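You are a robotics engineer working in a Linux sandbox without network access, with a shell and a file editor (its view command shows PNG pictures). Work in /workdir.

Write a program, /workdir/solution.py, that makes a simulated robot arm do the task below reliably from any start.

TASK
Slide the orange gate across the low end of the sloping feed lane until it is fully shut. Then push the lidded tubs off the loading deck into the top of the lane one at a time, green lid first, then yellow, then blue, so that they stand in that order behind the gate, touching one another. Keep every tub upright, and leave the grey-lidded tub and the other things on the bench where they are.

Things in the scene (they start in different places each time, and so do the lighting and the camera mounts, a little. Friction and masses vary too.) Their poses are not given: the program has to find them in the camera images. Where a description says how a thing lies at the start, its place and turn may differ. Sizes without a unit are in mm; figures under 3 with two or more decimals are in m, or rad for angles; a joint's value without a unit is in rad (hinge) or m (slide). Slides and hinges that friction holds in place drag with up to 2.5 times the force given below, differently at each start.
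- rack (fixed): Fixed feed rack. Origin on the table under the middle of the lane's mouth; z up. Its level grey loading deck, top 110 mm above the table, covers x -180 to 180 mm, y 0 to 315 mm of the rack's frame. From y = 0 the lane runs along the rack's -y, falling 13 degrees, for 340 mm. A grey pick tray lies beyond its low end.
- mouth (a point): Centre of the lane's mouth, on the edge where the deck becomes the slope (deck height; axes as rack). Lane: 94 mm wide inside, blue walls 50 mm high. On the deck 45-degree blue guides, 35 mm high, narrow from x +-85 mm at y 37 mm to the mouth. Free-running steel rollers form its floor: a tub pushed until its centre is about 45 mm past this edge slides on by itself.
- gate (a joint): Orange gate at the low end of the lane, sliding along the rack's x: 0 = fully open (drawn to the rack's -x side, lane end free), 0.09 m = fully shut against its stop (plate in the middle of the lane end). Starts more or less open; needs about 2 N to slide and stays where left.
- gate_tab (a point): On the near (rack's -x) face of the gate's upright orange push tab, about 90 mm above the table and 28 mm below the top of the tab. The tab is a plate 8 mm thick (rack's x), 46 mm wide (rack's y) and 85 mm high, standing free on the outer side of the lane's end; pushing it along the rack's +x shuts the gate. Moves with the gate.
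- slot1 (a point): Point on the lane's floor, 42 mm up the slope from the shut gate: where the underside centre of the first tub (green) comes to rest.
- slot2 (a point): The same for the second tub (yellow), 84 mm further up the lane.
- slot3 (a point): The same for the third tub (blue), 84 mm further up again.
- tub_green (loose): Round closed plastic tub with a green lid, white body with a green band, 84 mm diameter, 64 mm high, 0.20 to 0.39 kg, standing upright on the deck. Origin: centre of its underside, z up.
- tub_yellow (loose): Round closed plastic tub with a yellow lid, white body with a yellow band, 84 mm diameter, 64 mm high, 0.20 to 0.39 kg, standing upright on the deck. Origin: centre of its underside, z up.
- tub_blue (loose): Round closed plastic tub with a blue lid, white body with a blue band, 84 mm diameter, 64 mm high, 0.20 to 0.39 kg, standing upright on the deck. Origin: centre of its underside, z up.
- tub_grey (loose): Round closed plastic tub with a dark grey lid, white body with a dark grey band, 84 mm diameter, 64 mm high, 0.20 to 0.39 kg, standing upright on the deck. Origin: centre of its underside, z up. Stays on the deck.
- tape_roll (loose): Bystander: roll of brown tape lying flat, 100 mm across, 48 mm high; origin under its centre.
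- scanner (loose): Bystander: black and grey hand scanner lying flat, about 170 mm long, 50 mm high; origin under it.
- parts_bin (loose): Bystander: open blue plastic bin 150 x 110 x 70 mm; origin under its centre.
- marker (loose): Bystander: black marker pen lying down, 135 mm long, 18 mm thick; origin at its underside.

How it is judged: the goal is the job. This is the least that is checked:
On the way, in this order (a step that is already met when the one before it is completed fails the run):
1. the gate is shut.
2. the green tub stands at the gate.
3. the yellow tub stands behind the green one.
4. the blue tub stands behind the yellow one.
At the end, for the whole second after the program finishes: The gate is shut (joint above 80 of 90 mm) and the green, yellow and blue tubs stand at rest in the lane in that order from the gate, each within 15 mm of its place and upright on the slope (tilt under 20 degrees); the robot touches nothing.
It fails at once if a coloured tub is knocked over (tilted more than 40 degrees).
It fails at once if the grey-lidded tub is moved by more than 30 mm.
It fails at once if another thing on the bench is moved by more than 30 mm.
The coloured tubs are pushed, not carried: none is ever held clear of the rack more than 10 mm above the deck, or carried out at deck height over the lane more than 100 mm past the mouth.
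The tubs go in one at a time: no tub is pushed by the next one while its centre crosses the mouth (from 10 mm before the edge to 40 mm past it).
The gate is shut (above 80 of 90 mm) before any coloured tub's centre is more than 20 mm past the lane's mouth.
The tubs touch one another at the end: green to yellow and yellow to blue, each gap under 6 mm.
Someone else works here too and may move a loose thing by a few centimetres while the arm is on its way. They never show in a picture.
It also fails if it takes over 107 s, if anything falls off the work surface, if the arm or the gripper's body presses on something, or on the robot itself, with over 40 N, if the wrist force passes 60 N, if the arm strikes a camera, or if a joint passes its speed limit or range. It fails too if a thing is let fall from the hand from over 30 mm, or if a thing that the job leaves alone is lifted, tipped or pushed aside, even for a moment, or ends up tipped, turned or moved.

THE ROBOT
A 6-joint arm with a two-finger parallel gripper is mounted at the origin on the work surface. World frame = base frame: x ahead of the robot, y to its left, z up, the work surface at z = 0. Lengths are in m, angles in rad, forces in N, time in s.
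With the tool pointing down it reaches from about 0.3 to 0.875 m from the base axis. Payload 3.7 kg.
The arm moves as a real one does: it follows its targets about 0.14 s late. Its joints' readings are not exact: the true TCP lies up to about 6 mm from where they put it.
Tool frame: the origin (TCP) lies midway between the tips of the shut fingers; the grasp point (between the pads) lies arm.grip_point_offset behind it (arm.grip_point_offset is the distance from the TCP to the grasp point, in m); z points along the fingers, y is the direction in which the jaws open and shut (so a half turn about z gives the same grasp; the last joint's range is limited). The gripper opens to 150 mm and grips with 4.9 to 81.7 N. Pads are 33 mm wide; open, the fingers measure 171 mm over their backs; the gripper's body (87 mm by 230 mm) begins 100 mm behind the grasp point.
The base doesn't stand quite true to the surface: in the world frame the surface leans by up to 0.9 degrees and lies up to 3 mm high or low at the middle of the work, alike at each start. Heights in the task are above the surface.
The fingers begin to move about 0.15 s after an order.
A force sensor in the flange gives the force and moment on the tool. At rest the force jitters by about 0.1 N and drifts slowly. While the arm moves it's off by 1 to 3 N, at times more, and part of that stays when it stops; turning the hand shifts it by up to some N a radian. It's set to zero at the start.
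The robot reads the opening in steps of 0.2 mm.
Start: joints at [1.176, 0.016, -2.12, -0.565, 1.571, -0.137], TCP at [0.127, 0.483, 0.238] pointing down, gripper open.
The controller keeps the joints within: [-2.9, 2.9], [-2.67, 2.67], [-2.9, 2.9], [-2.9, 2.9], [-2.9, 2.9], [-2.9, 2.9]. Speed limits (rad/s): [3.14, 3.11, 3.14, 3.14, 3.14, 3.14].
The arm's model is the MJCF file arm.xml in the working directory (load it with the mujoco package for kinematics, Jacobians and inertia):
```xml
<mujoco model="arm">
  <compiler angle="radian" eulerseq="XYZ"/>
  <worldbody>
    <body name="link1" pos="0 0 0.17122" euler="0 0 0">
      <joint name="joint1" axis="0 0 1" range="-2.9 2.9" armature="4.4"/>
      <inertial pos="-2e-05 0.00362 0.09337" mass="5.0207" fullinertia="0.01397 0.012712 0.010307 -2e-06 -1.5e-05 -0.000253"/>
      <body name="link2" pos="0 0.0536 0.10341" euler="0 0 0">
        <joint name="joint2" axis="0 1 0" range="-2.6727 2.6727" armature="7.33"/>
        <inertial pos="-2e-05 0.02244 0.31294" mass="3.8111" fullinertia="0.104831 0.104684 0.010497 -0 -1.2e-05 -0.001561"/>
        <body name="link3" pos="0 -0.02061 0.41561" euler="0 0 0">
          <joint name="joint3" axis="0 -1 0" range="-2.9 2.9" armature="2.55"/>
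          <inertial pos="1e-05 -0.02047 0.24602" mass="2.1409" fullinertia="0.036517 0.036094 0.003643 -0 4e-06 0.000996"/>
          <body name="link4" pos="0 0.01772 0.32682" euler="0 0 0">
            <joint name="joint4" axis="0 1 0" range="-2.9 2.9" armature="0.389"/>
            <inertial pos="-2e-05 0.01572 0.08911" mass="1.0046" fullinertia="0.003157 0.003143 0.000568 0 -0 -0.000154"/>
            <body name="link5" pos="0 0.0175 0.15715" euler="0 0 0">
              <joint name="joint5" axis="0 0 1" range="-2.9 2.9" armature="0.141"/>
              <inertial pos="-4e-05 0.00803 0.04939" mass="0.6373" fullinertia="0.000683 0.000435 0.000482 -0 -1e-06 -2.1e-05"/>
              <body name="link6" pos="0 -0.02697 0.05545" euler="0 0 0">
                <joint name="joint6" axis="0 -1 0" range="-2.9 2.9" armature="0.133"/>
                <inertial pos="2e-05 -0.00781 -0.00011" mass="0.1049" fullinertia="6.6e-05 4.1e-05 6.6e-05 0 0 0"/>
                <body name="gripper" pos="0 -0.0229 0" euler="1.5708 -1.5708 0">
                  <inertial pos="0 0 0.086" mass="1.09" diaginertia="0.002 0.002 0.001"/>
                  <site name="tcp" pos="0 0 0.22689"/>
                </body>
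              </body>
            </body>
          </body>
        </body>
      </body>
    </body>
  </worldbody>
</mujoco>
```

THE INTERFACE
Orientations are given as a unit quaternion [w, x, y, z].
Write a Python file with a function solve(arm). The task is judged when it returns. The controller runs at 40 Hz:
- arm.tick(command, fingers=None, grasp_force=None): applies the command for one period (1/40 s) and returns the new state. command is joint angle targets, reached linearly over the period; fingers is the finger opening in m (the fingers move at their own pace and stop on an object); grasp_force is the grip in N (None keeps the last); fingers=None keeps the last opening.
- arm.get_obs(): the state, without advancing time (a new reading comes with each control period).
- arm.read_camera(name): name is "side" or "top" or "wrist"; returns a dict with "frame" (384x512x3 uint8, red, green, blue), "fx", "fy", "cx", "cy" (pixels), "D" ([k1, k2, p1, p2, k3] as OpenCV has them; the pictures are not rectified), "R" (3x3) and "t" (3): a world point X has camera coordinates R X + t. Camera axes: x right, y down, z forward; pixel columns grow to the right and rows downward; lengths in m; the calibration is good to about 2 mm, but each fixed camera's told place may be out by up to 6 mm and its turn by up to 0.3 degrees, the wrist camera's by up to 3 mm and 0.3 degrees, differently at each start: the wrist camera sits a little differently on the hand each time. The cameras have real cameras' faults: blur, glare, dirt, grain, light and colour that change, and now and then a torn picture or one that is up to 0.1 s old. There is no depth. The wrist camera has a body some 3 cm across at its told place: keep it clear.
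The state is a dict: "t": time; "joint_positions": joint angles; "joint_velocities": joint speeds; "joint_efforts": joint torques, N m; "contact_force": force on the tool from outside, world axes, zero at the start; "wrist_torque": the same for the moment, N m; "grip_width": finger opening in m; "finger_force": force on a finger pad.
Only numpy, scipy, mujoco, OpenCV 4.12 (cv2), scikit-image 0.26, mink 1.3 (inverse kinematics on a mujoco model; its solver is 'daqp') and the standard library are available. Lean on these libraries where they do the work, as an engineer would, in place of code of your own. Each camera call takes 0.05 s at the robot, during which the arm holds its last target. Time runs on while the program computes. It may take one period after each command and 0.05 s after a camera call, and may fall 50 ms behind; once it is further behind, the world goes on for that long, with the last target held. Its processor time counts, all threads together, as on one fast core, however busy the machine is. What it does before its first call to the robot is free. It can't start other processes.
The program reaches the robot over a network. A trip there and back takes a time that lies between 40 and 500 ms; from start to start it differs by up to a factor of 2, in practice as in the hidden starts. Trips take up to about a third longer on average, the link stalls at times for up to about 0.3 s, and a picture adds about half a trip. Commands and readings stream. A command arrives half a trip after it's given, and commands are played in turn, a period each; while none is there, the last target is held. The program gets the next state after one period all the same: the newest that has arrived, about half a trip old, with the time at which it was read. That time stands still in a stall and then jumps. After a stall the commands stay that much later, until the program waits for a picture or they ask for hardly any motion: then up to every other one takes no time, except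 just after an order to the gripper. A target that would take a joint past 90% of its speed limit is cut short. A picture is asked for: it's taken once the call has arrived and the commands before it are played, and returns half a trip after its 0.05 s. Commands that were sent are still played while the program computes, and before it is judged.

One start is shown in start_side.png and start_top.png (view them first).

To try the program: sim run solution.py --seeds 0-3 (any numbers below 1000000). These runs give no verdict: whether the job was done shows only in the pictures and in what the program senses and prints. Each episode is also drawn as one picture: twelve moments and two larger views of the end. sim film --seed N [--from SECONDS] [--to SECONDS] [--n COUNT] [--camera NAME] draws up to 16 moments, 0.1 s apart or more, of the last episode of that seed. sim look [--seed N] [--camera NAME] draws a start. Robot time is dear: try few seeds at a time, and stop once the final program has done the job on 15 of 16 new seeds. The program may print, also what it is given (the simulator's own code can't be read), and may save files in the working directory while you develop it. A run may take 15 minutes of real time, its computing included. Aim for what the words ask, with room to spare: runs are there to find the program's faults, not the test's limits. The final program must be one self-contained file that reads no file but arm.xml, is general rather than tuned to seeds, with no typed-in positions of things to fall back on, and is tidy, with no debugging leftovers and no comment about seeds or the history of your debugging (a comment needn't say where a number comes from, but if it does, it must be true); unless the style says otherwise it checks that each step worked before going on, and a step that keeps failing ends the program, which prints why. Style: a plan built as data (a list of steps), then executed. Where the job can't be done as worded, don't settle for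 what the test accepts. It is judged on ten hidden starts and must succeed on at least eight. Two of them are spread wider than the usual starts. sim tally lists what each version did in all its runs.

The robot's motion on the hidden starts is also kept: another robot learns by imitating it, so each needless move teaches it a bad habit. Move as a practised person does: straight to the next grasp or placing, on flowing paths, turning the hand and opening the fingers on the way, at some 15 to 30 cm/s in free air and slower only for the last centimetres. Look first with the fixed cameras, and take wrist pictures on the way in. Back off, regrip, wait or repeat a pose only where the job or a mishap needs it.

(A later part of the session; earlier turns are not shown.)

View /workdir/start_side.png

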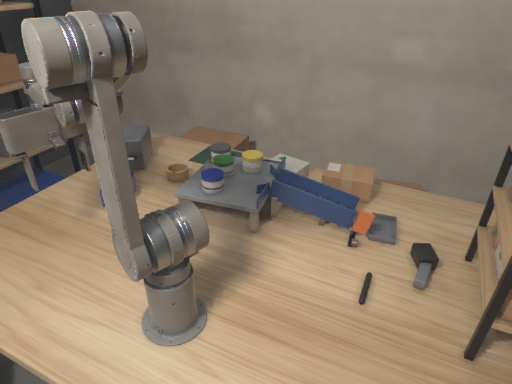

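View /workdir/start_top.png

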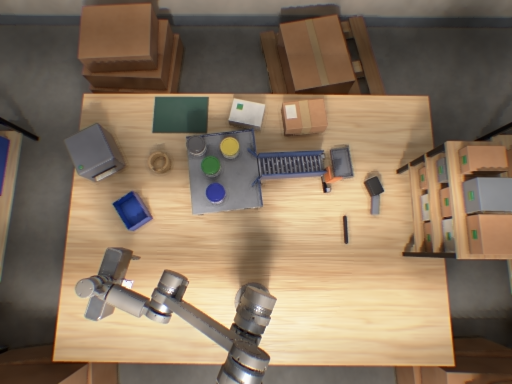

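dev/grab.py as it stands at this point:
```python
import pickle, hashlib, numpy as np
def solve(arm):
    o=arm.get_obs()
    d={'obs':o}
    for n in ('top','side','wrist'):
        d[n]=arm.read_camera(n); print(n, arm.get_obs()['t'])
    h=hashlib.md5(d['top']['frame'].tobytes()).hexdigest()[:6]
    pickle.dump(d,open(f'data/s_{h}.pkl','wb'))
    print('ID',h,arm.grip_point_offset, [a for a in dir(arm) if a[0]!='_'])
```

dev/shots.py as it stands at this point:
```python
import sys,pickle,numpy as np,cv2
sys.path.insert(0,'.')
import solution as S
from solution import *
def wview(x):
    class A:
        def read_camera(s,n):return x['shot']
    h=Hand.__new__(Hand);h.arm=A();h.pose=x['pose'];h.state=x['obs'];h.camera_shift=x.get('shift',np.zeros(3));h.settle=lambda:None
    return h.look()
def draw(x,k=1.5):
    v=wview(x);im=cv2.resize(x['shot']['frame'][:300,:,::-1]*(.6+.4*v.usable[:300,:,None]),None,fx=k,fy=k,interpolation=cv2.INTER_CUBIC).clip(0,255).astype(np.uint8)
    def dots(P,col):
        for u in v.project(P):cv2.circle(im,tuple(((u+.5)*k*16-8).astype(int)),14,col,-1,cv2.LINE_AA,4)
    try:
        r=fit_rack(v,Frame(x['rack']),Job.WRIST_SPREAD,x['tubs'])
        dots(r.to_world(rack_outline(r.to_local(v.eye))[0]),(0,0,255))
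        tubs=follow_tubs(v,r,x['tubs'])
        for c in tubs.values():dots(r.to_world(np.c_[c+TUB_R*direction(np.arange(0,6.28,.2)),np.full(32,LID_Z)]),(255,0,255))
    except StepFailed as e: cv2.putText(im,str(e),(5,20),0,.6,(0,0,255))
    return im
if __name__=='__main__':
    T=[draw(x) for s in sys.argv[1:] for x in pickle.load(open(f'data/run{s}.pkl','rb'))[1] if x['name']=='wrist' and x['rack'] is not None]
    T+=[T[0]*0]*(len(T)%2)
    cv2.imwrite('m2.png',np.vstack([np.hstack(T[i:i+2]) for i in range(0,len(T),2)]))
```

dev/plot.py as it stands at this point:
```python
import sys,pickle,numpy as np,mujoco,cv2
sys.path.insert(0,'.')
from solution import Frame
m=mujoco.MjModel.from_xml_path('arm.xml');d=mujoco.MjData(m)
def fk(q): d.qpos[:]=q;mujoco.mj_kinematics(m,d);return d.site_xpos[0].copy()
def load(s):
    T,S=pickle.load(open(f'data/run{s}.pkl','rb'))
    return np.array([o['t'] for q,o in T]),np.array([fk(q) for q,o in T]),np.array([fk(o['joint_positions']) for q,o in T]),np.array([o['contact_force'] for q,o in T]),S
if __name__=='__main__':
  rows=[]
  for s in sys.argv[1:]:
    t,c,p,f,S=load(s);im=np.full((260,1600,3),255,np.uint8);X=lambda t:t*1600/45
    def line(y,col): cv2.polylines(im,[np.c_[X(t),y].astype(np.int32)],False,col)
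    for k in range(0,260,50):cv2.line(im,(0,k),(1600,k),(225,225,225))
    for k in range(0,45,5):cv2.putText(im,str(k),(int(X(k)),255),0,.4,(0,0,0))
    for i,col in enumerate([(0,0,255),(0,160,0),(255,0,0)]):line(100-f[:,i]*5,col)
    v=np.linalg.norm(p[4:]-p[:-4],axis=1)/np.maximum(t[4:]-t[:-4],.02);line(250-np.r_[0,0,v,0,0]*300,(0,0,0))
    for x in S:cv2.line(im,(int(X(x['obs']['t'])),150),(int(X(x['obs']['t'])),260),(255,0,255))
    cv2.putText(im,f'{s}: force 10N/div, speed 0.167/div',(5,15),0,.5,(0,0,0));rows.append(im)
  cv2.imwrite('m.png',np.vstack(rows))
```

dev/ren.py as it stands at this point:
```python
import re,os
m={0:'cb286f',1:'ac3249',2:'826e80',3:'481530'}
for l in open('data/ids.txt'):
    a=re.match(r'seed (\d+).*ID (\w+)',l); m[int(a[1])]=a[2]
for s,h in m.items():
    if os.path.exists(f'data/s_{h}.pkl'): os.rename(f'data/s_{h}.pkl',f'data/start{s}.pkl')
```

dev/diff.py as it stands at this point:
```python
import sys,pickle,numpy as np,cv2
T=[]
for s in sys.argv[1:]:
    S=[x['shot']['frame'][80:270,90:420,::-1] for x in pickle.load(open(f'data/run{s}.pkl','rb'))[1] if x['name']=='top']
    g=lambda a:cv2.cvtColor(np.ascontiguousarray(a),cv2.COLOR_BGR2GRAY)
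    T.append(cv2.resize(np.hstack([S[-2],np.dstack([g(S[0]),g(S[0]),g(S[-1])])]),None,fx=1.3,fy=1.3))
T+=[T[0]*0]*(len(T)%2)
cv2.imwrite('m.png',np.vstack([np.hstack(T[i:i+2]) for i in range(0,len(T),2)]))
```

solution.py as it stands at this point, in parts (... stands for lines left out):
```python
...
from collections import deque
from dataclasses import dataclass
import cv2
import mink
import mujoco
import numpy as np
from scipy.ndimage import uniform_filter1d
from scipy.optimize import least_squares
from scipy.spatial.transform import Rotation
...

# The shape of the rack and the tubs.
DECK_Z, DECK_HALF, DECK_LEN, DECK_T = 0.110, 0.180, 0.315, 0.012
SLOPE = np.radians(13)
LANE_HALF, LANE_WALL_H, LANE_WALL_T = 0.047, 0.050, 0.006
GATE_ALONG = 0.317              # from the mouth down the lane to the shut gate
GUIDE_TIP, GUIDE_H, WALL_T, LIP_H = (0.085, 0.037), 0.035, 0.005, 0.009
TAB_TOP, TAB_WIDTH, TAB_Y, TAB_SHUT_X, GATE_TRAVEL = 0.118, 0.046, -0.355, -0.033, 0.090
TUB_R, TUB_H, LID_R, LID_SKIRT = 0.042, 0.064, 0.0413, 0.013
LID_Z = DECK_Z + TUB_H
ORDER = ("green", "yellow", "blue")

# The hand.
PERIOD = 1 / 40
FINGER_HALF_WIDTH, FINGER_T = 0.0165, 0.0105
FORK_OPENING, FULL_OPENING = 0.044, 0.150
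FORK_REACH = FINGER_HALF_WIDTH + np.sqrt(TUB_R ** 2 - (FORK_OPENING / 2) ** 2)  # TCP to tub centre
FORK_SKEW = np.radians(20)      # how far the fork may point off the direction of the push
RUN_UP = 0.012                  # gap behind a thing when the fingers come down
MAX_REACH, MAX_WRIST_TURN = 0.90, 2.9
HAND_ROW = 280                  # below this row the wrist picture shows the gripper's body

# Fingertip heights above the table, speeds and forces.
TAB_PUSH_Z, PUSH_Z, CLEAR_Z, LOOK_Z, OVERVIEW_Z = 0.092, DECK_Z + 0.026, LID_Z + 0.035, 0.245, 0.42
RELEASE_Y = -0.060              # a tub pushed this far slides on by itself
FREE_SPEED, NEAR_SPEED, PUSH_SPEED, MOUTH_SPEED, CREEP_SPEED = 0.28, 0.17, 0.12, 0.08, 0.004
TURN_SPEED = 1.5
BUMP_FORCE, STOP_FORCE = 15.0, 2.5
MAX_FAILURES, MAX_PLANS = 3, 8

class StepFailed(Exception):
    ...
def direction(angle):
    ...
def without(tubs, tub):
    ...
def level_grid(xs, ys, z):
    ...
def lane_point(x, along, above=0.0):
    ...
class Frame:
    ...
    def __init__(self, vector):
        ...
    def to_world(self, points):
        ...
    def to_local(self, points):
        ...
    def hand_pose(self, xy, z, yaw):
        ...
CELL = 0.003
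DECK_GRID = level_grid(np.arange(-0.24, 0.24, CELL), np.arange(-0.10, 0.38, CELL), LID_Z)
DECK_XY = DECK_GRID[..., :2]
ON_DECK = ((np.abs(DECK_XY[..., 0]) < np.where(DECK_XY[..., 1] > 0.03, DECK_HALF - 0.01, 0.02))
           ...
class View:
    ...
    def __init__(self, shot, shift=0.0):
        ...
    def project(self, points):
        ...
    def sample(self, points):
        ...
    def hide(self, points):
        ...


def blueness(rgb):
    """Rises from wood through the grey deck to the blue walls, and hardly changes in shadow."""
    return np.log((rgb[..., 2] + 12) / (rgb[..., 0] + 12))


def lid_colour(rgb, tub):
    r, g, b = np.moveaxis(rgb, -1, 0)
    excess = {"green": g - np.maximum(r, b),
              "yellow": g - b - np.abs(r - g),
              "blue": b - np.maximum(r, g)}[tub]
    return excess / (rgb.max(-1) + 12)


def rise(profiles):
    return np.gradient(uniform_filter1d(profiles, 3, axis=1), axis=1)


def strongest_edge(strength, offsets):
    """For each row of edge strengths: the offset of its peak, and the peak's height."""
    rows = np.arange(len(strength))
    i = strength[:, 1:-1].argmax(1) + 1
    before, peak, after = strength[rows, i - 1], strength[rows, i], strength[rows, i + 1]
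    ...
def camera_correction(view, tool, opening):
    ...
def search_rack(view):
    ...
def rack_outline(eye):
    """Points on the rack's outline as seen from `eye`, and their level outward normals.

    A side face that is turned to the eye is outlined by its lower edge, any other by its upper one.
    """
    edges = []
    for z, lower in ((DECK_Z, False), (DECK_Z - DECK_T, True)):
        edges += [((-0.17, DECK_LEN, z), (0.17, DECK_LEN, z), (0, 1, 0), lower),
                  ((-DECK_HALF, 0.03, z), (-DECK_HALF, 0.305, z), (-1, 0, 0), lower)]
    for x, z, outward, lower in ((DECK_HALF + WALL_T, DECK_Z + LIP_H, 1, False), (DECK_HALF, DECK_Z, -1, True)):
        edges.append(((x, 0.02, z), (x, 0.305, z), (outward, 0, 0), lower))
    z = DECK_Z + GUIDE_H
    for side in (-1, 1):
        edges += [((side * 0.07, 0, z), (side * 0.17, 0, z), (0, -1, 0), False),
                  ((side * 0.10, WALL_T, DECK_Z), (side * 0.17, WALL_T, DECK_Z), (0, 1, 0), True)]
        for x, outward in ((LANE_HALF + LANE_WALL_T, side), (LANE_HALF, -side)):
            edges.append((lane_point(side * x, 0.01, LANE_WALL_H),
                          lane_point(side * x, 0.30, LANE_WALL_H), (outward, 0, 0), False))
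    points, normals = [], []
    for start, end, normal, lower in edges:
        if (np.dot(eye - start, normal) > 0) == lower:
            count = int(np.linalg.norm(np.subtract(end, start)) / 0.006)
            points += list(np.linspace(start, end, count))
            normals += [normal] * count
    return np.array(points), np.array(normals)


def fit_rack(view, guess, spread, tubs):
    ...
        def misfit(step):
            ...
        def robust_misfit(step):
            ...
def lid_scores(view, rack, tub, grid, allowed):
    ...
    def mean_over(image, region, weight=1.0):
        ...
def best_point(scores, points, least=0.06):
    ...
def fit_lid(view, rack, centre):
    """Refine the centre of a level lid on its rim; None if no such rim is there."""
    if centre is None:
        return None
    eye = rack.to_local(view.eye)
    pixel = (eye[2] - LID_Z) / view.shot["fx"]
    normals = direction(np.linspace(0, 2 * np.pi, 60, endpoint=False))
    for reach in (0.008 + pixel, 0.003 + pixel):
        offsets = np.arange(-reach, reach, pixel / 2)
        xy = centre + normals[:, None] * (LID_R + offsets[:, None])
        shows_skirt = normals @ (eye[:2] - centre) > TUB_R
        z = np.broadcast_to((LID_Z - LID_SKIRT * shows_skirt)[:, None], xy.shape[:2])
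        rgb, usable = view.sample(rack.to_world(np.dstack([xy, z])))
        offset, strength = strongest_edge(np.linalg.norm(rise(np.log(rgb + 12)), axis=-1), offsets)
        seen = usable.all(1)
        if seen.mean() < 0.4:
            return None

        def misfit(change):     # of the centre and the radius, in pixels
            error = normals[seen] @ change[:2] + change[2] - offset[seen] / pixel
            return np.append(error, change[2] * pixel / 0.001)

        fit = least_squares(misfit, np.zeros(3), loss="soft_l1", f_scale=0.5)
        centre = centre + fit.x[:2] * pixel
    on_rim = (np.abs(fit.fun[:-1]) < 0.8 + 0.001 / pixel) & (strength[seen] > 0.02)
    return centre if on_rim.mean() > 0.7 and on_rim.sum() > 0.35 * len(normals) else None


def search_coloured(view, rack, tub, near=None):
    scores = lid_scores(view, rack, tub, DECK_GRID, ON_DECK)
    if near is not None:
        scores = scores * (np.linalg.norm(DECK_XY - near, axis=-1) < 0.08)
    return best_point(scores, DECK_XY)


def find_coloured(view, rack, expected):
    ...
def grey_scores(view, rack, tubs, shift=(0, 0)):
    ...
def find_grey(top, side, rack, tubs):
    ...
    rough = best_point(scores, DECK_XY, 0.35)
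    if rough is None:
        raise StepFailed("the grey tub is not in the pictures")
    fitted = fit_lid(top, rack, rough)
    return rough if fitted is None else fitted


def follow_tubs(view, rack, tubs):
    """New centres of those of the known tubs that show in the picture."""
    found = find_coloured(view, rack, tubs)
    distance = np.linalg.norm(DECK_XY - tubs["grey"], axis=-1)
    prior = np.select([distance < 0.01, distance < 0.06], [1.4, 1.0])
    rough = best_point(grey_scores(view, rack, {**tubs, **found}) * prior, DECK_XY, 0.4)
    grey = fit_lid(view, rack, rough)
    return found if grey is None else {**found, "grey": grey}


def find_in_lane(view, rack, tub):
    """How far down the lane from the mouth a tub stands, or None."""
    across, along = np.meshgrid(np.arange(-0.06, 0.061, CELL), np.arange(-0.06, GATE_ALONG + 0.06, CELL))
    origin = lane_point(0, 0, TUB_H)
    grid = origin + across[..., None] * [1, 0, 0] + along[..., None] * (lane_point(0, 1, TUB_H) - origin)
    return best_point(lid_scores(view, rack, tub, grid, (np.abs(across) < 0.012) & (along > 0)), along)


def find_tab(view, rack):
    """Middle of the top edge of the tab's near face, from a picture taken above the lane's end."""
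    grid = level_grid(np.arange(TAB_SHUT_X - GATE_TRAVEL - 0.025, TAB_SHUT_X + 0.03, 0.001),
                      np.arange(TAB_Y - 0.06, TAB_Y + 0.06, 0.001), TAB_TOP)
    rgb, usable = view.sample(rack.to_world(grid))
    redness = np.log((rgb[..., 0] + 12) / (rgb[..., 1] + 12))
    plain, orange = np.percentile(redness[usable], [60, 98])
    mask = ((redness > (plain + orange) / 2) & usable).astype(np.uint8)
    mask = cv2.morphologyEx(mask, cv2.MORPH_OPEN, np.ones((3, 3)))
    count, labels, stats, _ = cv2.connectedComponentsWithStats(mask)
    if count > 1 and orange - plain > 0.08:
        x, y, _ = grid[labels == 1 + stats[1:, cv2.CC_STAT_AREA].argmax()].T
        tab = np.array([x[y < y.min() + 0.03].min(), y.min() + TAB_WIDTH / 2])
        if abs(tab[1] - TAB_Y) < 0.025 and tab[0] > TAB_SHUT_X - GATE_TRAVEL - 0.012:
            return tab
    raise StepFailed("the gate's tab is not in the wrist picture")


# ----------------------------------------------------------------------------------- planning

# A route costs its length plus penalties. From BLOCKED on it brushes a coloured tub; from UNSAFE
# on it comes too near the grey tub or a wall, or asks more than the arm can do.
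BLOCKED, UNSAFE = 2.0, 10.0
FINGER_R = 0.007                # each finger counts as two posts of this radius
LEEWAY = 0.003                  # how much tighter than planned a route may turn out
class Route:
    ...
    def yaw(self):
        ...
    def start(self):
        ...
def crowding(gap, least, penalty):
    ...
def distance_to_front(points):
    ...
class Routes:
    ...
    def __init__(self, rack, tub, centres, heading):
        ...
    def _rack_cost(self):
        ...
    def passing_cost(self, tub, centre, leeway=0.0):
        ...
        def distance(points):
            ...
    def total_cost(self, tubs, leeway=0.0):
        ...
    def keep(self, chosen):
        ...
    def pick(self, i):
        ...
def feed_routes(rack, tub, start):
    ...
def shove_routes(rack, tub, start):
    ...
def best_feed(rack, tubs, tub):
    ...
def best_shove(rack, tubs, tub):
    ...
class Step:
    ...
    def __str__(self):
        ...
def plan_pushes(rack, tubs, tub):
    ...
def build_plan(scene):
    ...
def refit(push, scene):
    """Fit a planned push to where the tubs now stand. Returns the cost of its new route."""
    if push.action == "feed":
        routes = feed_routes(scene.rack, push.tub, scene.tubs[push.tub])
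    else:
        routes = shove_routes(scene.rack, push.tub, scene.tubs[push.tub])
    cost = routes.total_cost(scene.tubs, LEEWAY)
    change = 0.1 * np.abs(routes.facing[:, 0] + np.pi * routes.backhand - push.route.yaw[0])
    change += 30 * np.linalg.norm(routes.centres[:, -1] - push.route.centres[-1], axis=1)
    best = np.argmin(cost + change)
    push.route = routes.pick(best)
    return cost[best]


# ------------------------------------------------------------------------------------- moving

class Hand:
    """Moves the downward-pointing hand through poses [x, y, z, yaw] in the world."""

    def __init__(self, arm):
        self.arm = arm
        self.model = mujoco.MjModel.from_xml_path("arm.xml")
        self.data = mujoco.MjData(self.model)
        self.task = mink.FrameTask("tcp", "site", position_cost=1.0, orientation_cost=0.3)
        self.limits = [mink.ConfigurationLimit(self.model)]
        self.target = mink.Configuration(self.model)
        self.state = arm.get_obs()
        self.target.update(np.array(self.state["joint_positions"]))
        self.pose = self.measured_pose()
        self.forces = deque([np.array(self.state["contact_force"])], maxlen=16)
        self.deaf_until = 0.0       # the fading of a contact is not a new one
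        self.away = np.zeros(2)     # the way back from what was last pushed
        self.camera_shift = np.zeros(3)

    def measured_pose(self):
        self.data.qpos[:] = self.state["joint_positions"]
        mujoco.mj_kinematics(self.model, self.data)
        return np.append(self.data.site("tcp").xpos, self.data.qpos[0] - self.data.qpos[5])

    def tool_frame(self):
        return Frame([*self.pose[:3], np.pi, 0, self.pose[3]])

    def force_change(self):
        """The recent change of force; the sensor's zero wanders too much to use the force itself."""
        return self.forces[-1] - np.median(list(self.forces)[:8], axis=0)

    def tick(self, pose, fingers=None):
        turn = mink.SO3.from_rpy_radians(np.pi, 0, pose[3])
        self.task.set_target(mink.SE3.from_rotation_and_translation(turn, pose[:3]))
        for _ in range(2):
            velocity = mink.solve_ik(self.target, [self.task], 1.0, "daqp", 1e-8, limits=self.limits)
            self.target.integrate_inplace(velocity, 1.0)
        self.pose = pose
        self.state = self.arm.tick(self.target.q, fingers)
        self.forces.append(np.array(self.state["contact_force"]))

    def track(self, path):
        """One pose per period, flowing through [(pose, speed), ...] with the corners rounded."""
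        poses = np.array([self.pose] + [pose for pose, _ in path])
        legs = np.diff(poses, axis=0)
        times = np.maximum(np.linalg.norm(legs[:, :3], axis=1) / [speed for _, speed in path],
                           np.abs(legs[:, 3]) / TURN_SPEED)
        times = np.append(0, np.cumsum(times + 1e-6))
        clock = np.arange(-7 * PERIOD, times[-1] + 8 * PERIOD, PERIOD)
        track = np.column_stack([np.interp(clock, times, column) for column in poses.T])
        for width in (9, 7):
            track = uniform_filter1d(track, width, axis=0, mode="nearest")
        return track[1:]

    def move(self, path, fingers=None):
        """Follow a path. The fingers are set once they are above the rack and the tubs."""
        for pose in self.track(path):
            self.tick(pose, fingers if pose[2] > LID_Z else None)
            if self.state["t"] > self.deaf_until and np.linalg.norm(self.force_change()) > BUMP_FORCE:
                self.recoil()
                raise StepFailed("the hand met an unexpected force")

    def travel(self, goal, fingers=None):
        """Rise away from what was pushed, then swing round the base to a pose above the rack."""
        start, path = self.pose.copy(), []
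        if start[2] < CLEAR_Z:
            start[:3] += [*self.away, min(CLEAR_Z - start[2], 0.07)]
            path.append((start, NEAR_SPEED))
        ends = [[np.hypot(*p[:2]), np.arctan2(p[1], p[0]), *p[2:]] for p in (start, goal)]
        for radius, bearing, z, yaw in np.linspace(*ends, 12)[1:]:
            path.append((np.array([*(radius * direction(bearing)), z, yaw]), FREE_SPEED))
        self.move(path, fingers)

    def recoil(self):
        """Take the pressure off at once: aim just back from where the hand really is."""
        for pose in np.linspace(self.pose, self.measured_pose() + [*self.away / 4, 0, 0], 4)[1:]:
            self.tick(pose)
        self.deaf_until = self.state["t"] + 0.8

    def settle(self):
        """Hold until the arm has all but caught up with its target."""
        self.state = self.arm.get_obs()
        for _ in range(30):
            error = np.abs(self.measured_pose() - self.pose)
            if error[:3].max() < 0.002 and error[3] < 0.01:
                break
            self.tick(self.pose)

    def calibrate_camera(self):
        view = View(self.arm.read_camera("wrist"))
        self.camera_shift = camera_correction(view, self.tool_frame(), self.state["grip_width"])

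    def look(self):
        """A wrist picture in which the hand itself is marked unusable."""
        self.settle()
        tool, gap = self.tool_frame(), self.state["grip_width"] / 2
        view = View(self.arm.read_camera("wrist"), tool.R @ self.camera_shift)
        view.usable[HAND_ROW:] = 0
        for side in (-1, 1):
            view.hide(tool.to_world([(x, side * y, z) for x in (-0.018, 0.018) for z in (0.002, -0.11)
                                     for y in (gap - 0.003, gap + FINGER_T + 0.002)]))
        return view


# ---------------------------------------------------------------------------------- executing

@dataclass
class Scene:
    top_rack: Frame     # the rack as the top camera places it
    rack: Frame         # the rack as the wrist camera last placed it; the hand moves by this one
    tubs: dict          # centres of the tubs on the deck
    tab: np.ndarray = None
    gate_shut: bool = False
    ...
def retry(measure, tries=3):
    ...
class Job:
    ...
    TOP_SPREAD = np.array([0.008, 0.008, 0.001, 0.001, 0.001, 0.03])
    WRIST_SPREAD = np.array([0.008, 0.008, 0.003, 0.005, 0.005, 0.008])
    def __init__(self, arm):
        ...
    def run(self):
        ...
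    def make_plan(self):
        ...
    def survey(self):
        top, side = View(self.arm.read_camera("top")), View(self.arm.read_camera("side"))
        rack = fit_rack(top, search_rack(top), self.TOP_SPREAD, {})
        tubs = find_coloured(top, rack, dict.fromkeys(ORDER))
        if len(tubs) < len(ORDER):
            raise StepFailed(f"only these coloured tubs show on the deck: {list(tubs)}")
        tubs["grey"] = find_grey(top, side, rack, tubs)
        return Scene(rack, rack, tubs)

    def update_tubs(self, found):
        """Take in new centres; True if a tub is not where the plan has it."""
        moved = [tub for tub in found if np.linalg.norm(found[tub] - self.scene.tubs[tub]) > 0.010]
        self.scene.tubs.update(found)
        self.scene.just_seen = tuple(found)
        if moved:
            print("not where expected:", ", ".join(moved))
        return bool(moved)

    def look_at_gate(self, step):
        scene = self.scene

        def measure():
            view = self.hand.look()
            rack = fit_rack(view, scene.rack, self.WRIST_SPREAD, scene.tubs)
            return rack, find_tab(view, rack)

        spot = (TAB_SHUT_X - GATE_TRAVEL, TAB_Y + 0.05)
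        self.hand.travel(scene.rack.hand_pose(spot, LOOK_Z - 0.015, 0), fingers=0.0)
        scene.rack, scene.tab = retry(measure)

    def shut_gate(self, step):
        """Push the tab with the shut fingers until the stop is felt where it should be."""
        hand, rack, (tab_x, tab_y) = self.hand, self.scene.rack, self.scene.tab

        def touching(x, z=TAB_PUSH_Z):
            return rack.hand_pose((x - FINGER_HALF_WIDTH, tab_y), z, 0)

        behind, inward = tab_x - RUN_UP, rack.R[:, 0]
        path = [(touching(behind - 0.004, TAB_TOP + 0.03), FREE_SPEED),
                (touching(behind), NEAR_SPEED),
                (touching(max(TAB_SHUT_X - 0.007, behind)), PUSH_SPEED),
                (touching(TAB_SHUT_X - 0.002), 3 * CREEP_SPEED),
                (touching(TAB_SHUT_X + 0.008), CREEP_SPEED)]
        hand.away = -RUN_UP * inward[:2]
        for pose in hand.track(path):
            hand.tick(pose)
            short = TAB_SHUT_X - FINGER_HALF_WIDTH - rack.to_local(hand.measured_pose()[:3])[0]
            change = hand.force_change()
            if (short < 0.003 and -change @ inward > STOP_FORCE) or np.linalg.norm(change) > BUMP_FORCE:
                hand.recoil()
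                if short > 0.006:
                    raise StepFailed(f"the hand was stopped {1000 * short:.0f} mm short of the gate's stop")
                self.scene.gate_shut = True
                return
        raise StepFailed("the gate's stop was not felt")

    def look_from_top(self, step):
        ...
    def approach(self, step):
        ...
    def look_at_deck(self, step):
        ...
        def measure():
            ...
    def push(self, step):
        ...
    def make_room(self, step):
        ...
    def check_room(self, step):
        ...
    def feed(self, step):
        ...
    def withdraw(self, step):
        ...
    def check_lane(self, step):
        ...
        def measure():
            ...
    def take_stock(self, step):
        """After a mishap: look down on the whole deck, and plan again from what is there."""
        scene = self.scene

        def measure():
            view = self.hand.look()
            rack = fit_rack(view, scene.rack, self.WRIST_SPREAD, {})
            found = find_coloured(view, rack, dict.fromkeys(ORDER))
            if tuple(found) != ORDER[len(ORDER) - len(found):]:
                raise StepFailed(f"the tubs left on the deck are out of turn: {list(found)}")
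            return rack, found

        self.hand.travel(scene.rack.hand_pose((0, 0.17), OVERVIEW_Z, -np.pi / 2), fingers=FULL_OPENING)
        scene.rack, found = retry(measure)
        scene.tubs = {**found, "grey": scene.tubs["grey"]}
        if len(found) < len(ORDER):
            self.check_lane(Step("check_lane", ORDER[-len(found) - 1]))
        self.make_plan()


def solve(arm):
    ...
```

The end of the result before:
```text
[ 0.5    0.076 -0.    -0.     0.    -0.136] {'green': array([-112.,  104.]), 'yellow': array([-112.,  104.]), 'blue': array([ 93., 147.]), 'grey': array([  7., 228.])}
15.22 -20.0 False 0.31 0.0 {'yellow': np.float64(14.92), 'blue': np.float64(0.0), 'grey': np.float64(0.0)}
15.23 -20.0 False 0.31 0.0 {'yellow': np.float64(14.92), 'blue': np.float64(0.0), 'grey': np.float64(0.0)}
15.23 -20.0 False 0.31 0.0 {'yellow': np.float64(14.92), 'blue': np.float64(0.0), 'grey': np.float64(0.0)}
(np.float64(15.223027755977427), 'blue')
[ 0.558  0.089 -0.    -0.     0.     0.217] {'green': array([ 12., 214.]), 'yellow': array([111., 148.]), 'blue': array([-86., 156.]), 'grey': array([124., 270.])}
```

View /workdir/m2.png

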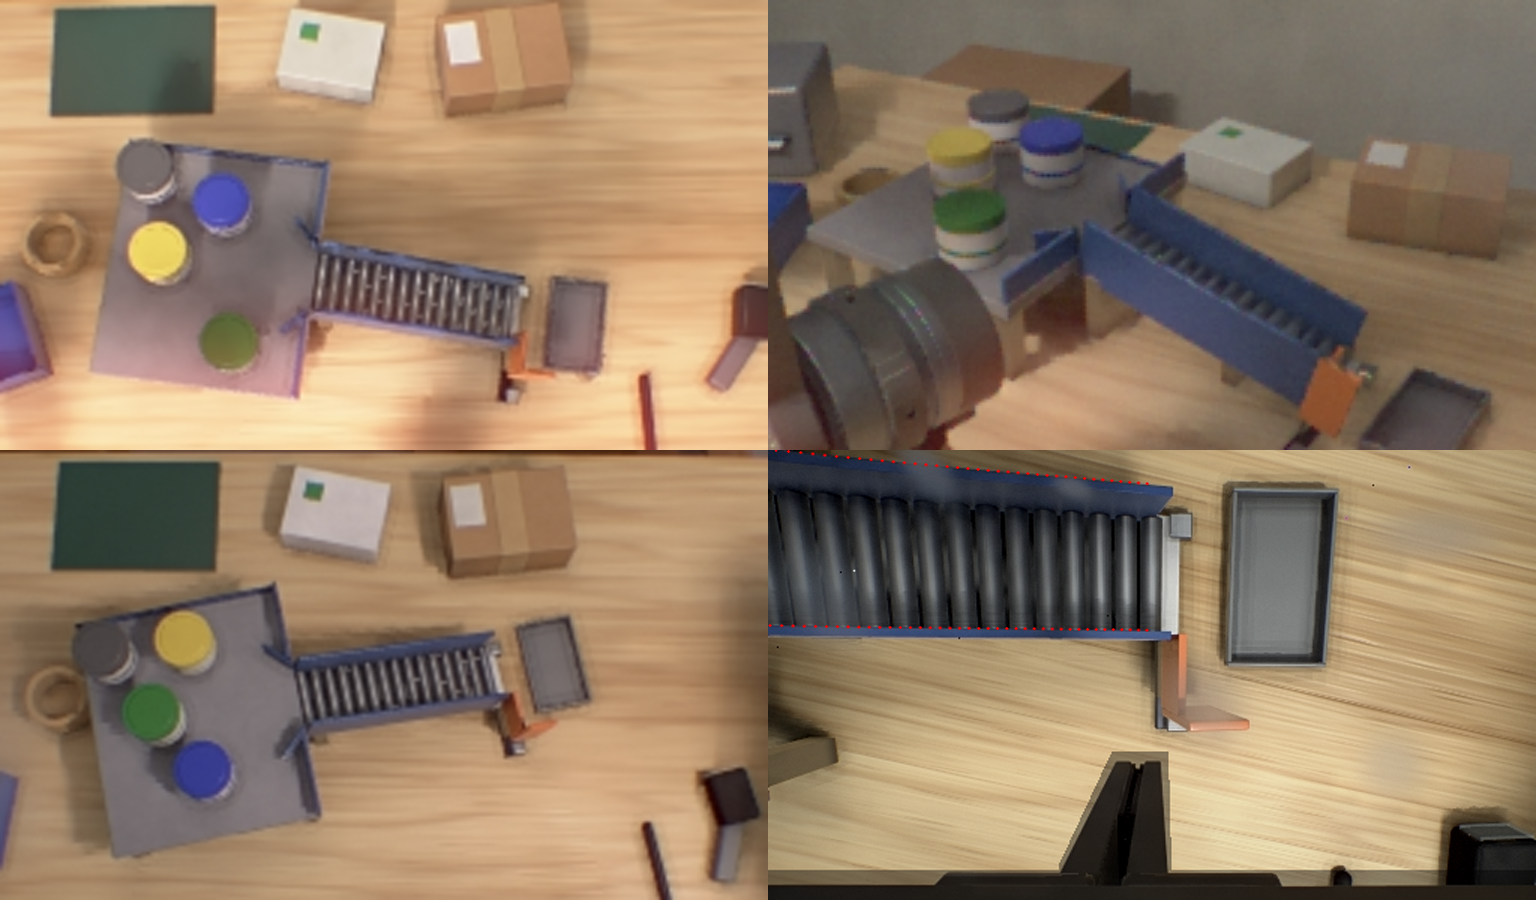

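```bash
cd /workdir; python - <<'E'
s=open('solution.py').read()
def rep(a,b):
    global s
    assert a in s,a
    s=s.replace(a,b)
def cut(a,b,new=''):
    global s
    i=s.index(a);j=s.index(b,i);s=s[:i]+new+s[j:]
cut('def lid_colour(','def rise(','''def lid_colour(rgb, tub):
    """How strongly each point has this lid's colour. Yellow must be bright too: flare can tint green."""
    r, g, b = np.moveaxis(rgb, -1, 0)
    brightness = rgb.max(-1) + 12
    if tub == "yellow":
        return (np.minimum(r, g) - b - 0.5 * np.abs(r - g)) / np.percentile(brightness, 80)
    if tub == "green":
        return (g - np.maximum(0.75 * r + 0.25 * b, b)) / brightness
    return (b - np.maximum(r, g)) / brightness


''')
cut('def find_tab(','# ----------------------------------------------------------------------------------- planning')
cut('def search_coloured(','def follow_tubs(','''def free_of(centres):
    """Where on the deck another tub's centre can be."""
    free = ON_DECK.copy()
    for centre in centres:
        free &= np.linalg.norm(DECK_XY - centre, axis=-1) > 1.8 * TUB_R
    return free


def search_coloured(view, rack, expected):
    """Rough centres of the coloured tubs that show near where `expected` has them (None: anywhere)."""
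    found = {}
    for tub in (name for name in ("blue", "yellow", "green") if name in expected):
        scores = lid_scores(view, rack, tub, DECK_GRID, ON_DECK) * free_of(found.values())
        if expected[tub] is not None:
            scores *= np.linalg.norm(DECK_XY - expected[tub], axis=-1) < 0.08
        centre = best_point(scores, DECK_XY)
        if centre is not None:
            found[tub] = centre
    return found


def find_coloured(view, rack, expected):
    """As search_coloured, with each centre confirmed and refined on the lid's rim."""
    found = {tub: fit_lid(view, rack, rough) for tub, rough in search_coloured(view, rack, expected).items()}
    return {tub: found[tub] for tub in ORDER if found.get(tub) is not None}


def grey_scores(view, rack, tubs, shift=(0, 0)):
    return lid_scores(view, rack, "grey", DECK_GRID + [*shift, 0], free_of(without(tubs, "grey").values()))


def find_all_tubs(top, side, rack):
    """Centres of all four tubs. The side view is lined up with the top one on the coloured lids.

    It stands in for a lid lost in glare, and tells the grey tub from a tub's round shadow.
    """
    tubs = find_coloured(top, rack, dict.fromkeys(ORDER))
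    from_side = search_coloured(side, rack, dict.fromkeys(ORDER))
    shifts = [from_side[tub] - tubs[tub] for tub in tubs if tub in from_side]
    shift = min(shifts, key=lambda one: np.abs(shifts - one).sum() + np.abs(one).sum() / 10, default=np.zeros(2))
    tubs = {**{tub: centre - shift for tub, centre in from_side.items()}, **tubs}
    scores = grey_scores(top, rack, tubs) + cv2.dilate(grey_scores(side, rack, tubs, shift), np.ones((5, 5)))
    rough = best_point(scores, DECK_XY, 0.35)
    if len(tubs) < len(ORDER) or rough is None:
        raise StepFailed("not all four tubs show on the deck")
    fitted = fit_lid(top, rack, rough)
    return {**tubs, "grey": rough if fitted is None else fitted}


''')
rep('''    grey = fit_lid(view, rack, rough)
''','''    grey = None if rough is None else fit_lid(view, rack, rough)
''')
rep('''    if centre is None:
        return None
    eye =''','''    eye =''')
cut('        tubs = find_coloured(top, rack, dict.fromkeys(ORDER))\n        if len','    def update_tubs','''        return Scene(rack, rack, find_all_tubs(top, side, rack))

''')
rep('''    points, normals = [], []
    for start, end, normal, lower in edges:''','''        wall_end = [lane_point(side * (LANE_HALF + x), GATE_ALONG, LANE_WALL_H) for x in (0.0015, 0.0045)]
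        edges += [(*wall_end, (0, -1, 0), lower) for lower in (False, True)]    # overhangs: always seen
    points, normals = [], []
    for start, end, normal, lower in edges:''')
rep("count = int(np.linalg.norm(np.subtract(end, start)) / 0.006)","count = max(int(np.linalg.norm(np.subtract(end, start)) / 0.006), 4)")
cut('    def look_at_gate(','    def shut_gate(','''    def look_at_gate(self, step):
        """Go above the lane's end and place it, and with it the tab's track, by the wrist camera."""
        scene = self.scene
        self.hand.travel(scene.rack.hand_pose((TAB_OPEN_X, TAB_Y + 0.05), LOOK_Z - 0.015, 0), fingers=0.0)
        scene.rack = retry(lambda: fit_rack(self.hand.look(), scene.rack, self.WRIST_SPREAD, scene.tubs))

''')
rep("hand, rack, (tab_x, tab_y) = self.hand, self.scene.rack, self.scene.tab","hand, rack = self.hand, self.scene.rack")
rep("FINGER_HALF_WIDTH, tab_y)","FINGER_HALF_WIDTH, TAB_Y)")
rep("behind, inward = tab_x - RUN_UP,","behind, inward = TAB_OPEN_X - RUN_UP,")
rep("max(TAB_SHUT_X - 0.007, behind)","TAB_SHUT_X - 0.007")
rep("    tab: np.ndarray = None\n","")
rep("TAB_TOP, TAB_WIDTH, TAB_Y, TAB_SHUT_X, GATE_TRAVEL = 0.118, 0.046, -0.355, -0.033, 0.090","TAB_TOP, TAB_Y = 0.118, -0.354\nTAB_OPEN_X, TAB_SHUT_X = -0.123, -0.033     # the tab's near face at the two ends of its travel")
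rep("= 0.092, DECK_Z","= 0.095, DECK_Z")
rep('''ORDER[-len(found) - 1]))
        self.make_plan()
''','''ORDER[-len(found) - 1]))
        self.make_plan()
        if found:
            del self.plan[1]        # the first push goes by this picture
''')
open('solution.py','w').write(s)
E
sim run dev/grab.py --seeds 200-239 | grep -E "^seed|ID" | paste - - > data/ids.txt; python dev/ren.py
cat > dev/t7.py <<'E'
import sys;sys.path[:0]=['.','dev']
from shots import *
from plot import fk
import glob,re
np.set_printoptions(precision=1,suppress=True,linewidth=200)
T=[];L=[]
for s in list(range(24))+list(range(200,240)):L.append((s,pickle.load(open(f'data/start{s}.pkl','rb'))))
X=pickle.load(open('data/run103.pkl','rb'))[1];L.append((103,dict(top=X[1]['shot'],side=X[2]['shot'],wrist=X[0]['shot'],obs=X[0]['obs'])))
for s,d in L:
    v=View(d['top']);w=View(d['side']);q=d['obs']['joint_positions']
    sh=camera_correction(View(d['wrist']),Frame([*fk(q),np.pi,0,q[0]-q[5]]),.15)
    try:
        p=fit_rack(v,search_rack(v),Job.TOP_SPREAD,{});t=find_all_tubs(v,w,p);n=len(find_coloured(v,p,dict.fromkeys(ORDER)));plan=build_plan(Scene(p,p,t))
    except StepFailed as e:print(s,'FAIL',e);continue
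    f=follow_tubs(v,p,t);sd=search_coloured(w,p,dict.fromkeys(ORDER));e=np.array([sd[k]-t[k] for k in sd])*1e3
    if n<3 or not sh.any() or np.linalg.norm(t['grey']-[.126,.268])>.01 or max(np.linalg.norm(f[k]-t[k]) for k in f)>.006 or len(sd)<3 or np.ptp(e,axis=0).max()>20:print(s,n,sh*1e3,t['grey']*1e3,f.get('grey',0)*1e3,e.tolist())
    if s<100:continue
    im,_=v.sample(p.to_world(level_grid(np.arange(-.22,.22,.002),np.arange(.36,-.06,-.002),LID_Z)));im=np.ascontiguousarray(im[...,::-1].astype(np.uint8))
    px=lambda c:(int((c[0]+.22)/.002),int((.36-c[1])/.002))
    for k,c in t.items():cv2.circle(im,px(c),21,(0,0,255),1);cv2.putText(im,k[:3],px(c-[.025,.005]),0,.4,(0,0,0))
    cv2.putText(im,f'{s} {p.vector[0]:.2f} {p.vector[1]:.2f} {p.yaw:.2f}',(3,12),0,.4,(255,0,255))
    for st in plan:
        if st.action in('feed','make_room'):cv2.polylines(im,[np.array([px(c) for c in st.route.centres])],False,(255,255,255),3 if st.action=='make_room' else 1)
    T.append(im)
T+=[T[0]*0]*(-len(T)%7)
cv2.imwrite('m.png',np.vstack([np.hstack(T[i:i+7]) for i in range(0,len(T),7)]))
for s in (1,2,3,4,5,6,10,11,17,20,22,100,101,102,104,105):
    X=[x for x in pickle.load(open(f'data/run{s}.pkl','rb'))[1] if x['name']=='wrist' and x['rack'] is not None];r=Frame(X[0]['rack']);o=[]
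    for x in X:
        v=wview(x);r=fit_rack(v,r,Job.WRIST_SPREAD,x['tubs']);o.append(r.vector*1e3)
        if x is not X[0] and s!=104:
            f=follow_tubs(v,r,x['tubs']);tg=min(x['tubs'],key=lambda k:np.linalg.norm(r.to_world([*x['tubs'][k],0])[:2]-x['pose'][:2]))
            if tg not in f:print('missed',s,tg)
    print(s,'top',X[0]['rack'][:3]*1e3,'gate',o[0][:3],'deck',np.mean(o[1:],0)[:3])
E
python dev/t7.py
```

View /workdir/m.png

```text
7 3 [-0.7  0.5  0. ] [129.9 272.5] [130.3 272.2] [[-17.499027246776322, -6.36028432179668], [-6.25446766839002, 3.969562002709981], [-28.125486852482172, -8.452475196058698]]
21 3 [-2.  -0.6  0. ] [125.1 271. ] [125.1 271. ] [[-47.85213257059412, -23.64362918050582], [-30.38660132681526, -20.575474889490103], [-51.27798237495904, -24.406232738090644]]
22 3 [-0.2 -0.8  0. ] [125.8 271.9] [125.8 271.9] [[-28.818997153942988, -10.437131923140026], [-5.252387839396105, 0.3448070232279221], [-29.308711940395842, -16.592348783908335]]
225 3 [ 0.2 -2.1  0. ] [131.4 271.2] [131.4 271.2] [[-25.045054761843453, -16.25323345032695], [-4.737620868719566, -2.4707334444180744], [-7.217522548630764, -7.861949756187592]]
236 3 [ 0.7 -1.6  0. ] [129.2 270.2] [129.3 269.9] [[-10.372330721191119, -6.153701751950013], [2.9707656624840055, 6.257022268918888], [-19.360730209810814, -6.120643743503878]]
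239 FAIL not all four tubs show on the deck
1 top [556.8 161.8  -0.1] gate [556.  155.   -5.5] deck [561.5 151.7  -5.3]
2 top [543.7  -5.9   0.1] gate [532.5  -5.9  -6.4] deck [533.6  -5.4  -6.9]
3 top [506.    8.6   0.1] gate [503.1  16.1  -3.9] deck [502.9  13.6  -3.9]
4 top [530.7  96.   -0. ] gate [531.2  99.8  -7.1] deck [533.6  97.7  -7.5]
5 top [589.5 -19.8  -0. ] gate [591.4 -17.4  -6.4] deck [588.5 -19.8  -8. ]
6 top [504.7  76.    0.1] gate [501.7  81.4  -2.4] deck [505.5  79.2  -2.8]
10 top [529.6  -8.8  -0. ] gate [525.3  -6.1  -5.8] deck [526.7  -8.   -7.1]
11 top [523.6 -14.1  -0.1] gate [526.1 -11.4  -5.8] deck [526.1 -14.1  -7.2]
17 top [585.5  57.6  -0. ] gate [589.3  52.4  -4.1] deck [588.4  52.2  -3.6]
20 top [536.7 -11.5   0.1] gate [532.1  -4.4  -5.2] deck [533.8  -4.5  -5. ]
22 top [589.1  23.9  -0.1] gate [585.6  28.1  -5.5] deck [588.   25.5  -7.3]
100 top [480.9  79.4  -0.2] gate [481.   89.1  -4. ] deck [482.1  88.3  -4.8]
101 top [541.6  20.2  -0.2] gate [535.9  23.2  -5.5] deck [539.1  22.   -4.9]
102 top [513.7  65.4  -0.1] gate [504.6  60.4  -6. ] deck [507.5  59.9  -8. ]
104 top [558.1  89.4  -0.3] gate [560.5  88.8  -5. ] deck [560.8  89.2  -6.3]
105 top [572.1  47.1  -0.1] gate [560.   42.   -5.6] deck [563.3  39.4  -5.4]
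```

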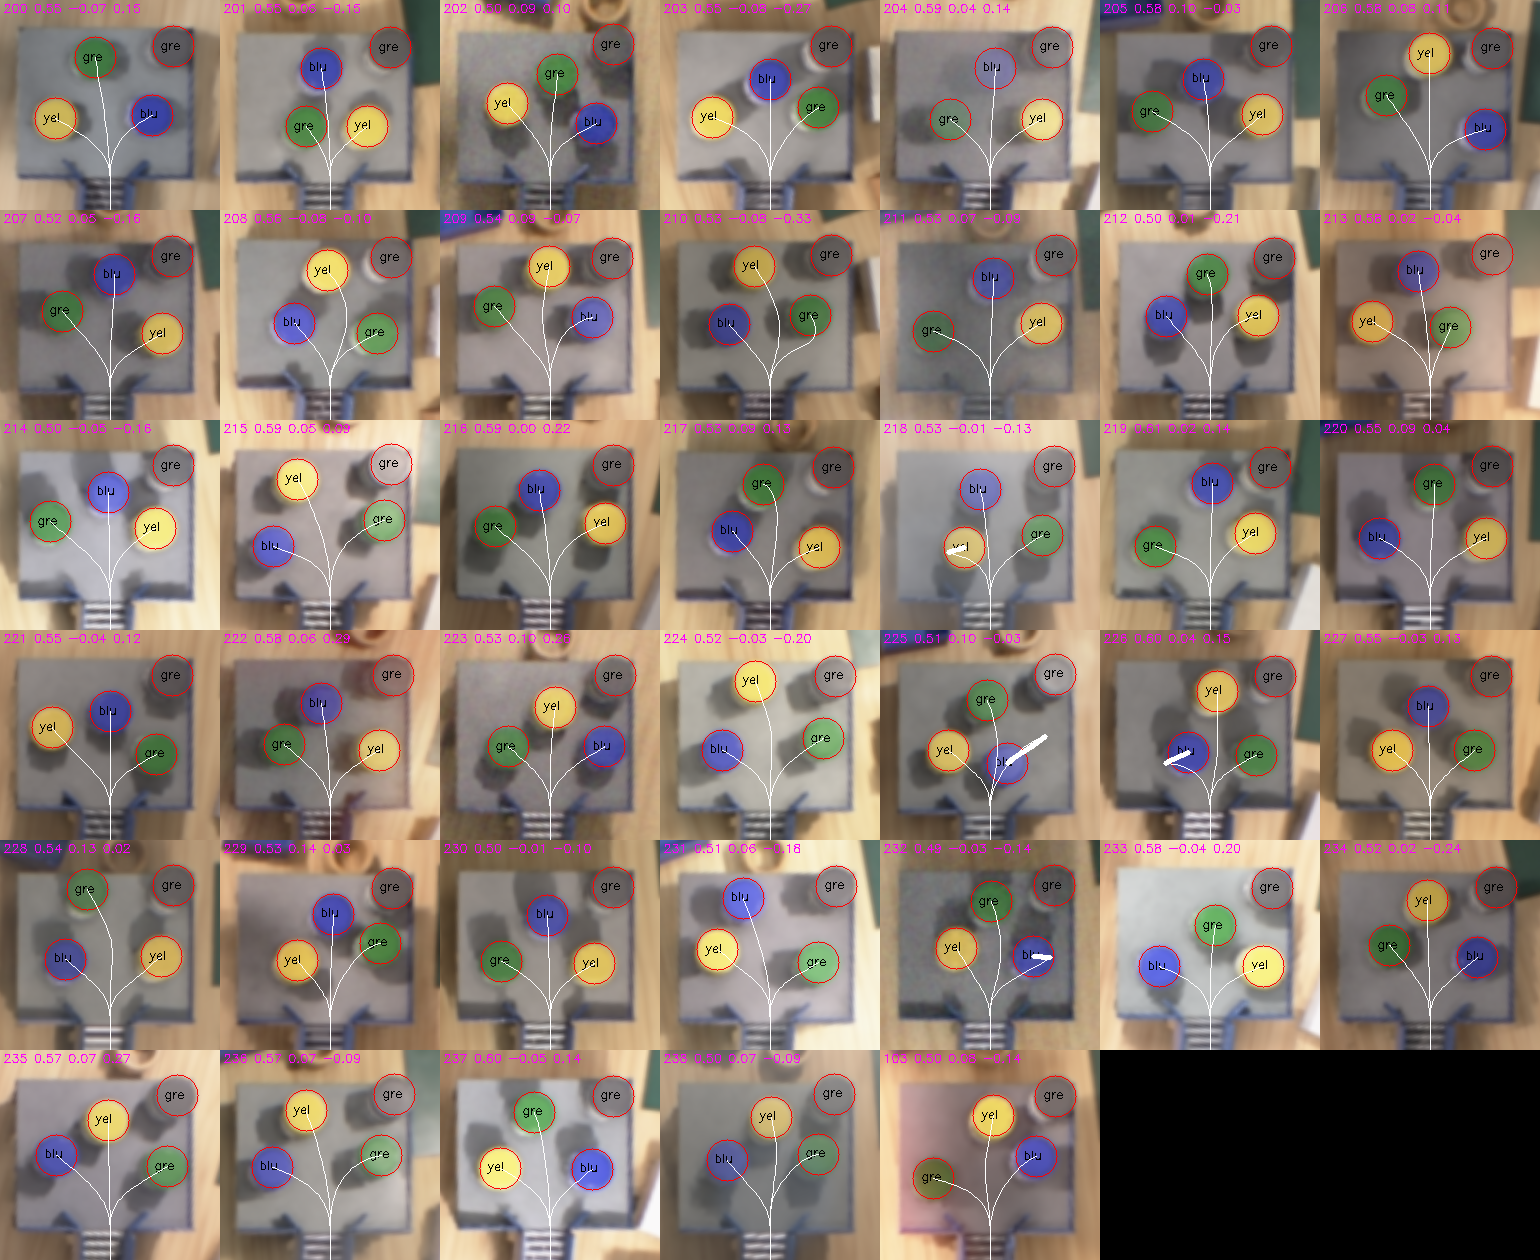

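```bash
cd /workdir; python - <<'E'
import sys,pickle;sys.path[:0]=['.']
from solution import *
d=pickle.load(open('data/start239.pkl','rb'));v=View(d['top']);w=View(d['side'])
p0=search_rack(v);p=fit_rack(v,p0,Job.TOP_SPREAD,{});print(p0.vector,p.vector);e=dict.fromkeys(ORDER)
print(search_coloured(v,p,e),find_coloured(v,p,e),search_coloured(w,p,e),sep='\n')
for t in ORDER:print(t,lid_scores(v,p,t,DECK_GRID,ON_DECK).max(),lid_scores(w,p,t,DECK_GRID,ON_DECK).max())
print(grey_scores(v,p,{}).max())
cv2.imwrite('m.png',cv2.resize(np.hstack([d['top']['frame'],d['side']['frame']])[...,::-1],None,fx=1.6,fy=1.6))
E
```

View /workdir/m.png

```text
[0.348      0.722      0.         0.         0.         0.20943951] [3.52142532e-01 7.24734900e-01 3.52286391e-05 5.48700174e-06
 9.94872031e-06 2.00538711e-01]
{}
{}
{'blue': array([-0.12 ,  0.032]), 'yellow': array([-0.108,  0.23 ])}
green 0.007400479 0.016581299
yellow 0.03236068 0.074851945
blue 0.011302586 0.108215615
0.16165608
```

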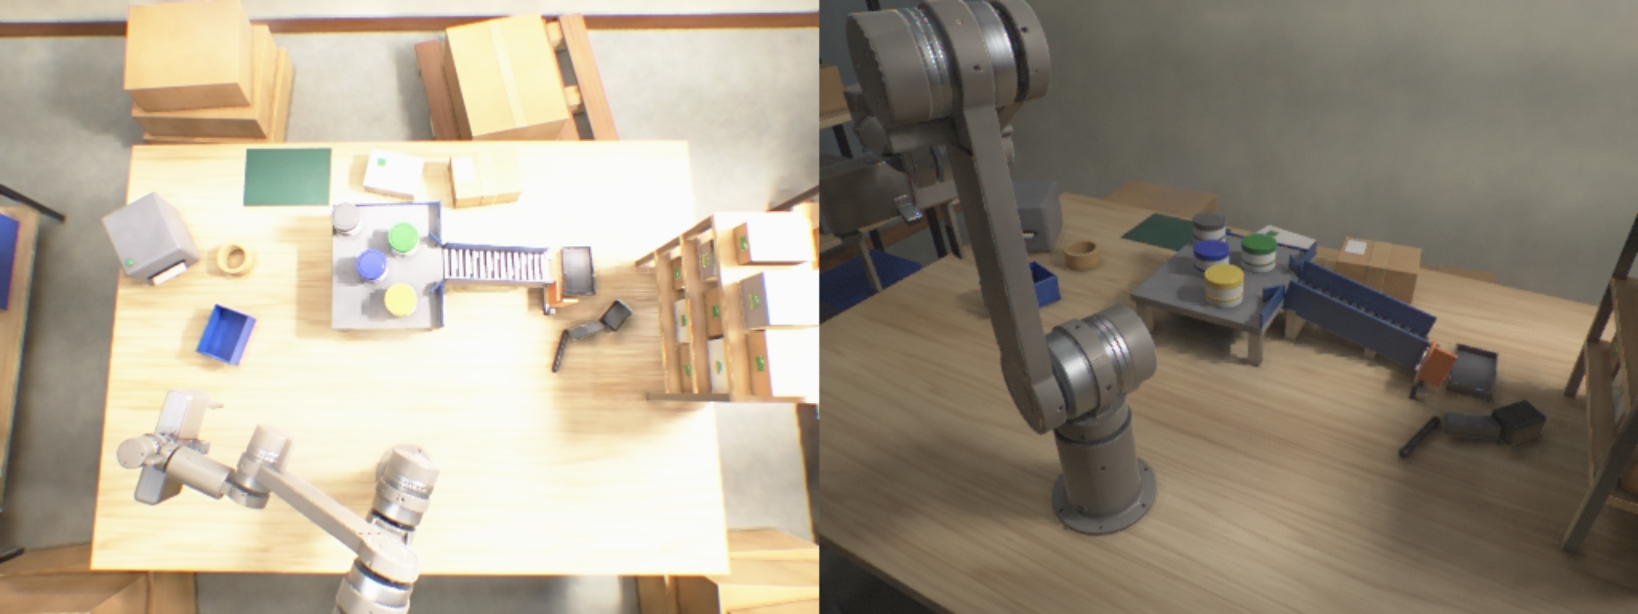

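```bash
cd /workdir; cat > dev/t8.py <<'E'
import sys,pickle;sys.path[:0]=['.']
from solution import *
cell=.008;grid=level_grid(np.arange(0.1,1.1,cell),np.arange(-0.75,0.75,cell),DECK_Z);span=np.arange(-48,49)*cell;patch=level_grid(span,span,0);K=[]
for yaw in np.radians(np.arange(-60,61,3)):
    x,y,_=np.moveaxis(Frame([0,0,0,0,0,yaw]).to_local(patch),-1,0)
    o=np.minimum(np.maximum(np.abs(x)-DECK_HALF,np.abs(y-DECK_LEN/2)-DECK_LEN/2),np.maximum(np.abs(x)-.053,np.abs(y+.15)-.16))
    rim,ar=(o<0)&(o>-.04),(o>.004)&(o<.04);K.append((rim/rim.sum()-ar/ar.sum()).astype(np.float32))
S=list(range(24))+list(range(200,240));V=[View(pickle.load(open(f'data/start{s}.pkl','rb'))['top']) for s in S]
rad=np.linalg.norm(grid[...,:2],axis=-1)
for dk in (0,.3,.6,1):
    M=[];P=[]
    for v in V:
        rgb,u=v.sample(grid);b=blueness(rgb)-dk*np.log(rgb[...,0]+12);b=b-np.median(b[u]);f=np.clip(b/np.percentile(b[u],90),0,1)*u
        sc=np.max([cv2.filter2D(f,-1,k,borderType=0) for k in K],0)*((rad>.3)&(rad<.875));i=np.unravel_index(sc.argmax(),sc.shape)
        M.append(sc[i]-sc[np.linalg.norm(grid-grid[i],axis=-1)>.08].max());P.append([sc[i],*grid[i][:2]])
    P=np.array(P);print(dk,np.sort(M)[:4].round(2),np.array(S)[np.argsort(M)[:4]],P.min(0).round(2),P.max(0).round(2))
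E
python dev/t8.py
```

```text
0 [0.1  0.21 0.22 0.23] [239 215 236   3] [ 0.48  0.49 -0.12] [0.87 0.61 0.16]
0.3 [0.15 0.15 0.17 0.18] [236 238   3 215] [ 0.53  0.49 -0.12] [0.81 0.61 0.16]
0.6 [0.07 0.1  0.1  0.1 ] [238  14 236   3] [ 0.44  0.49 -0.12] [0.76 0.6  0.16]
1 [0.01 0.01 0.04 0.04] [238  14   3 228] [ 0.35  0.46 -0.12] [0.72 0.61 0.16]
```

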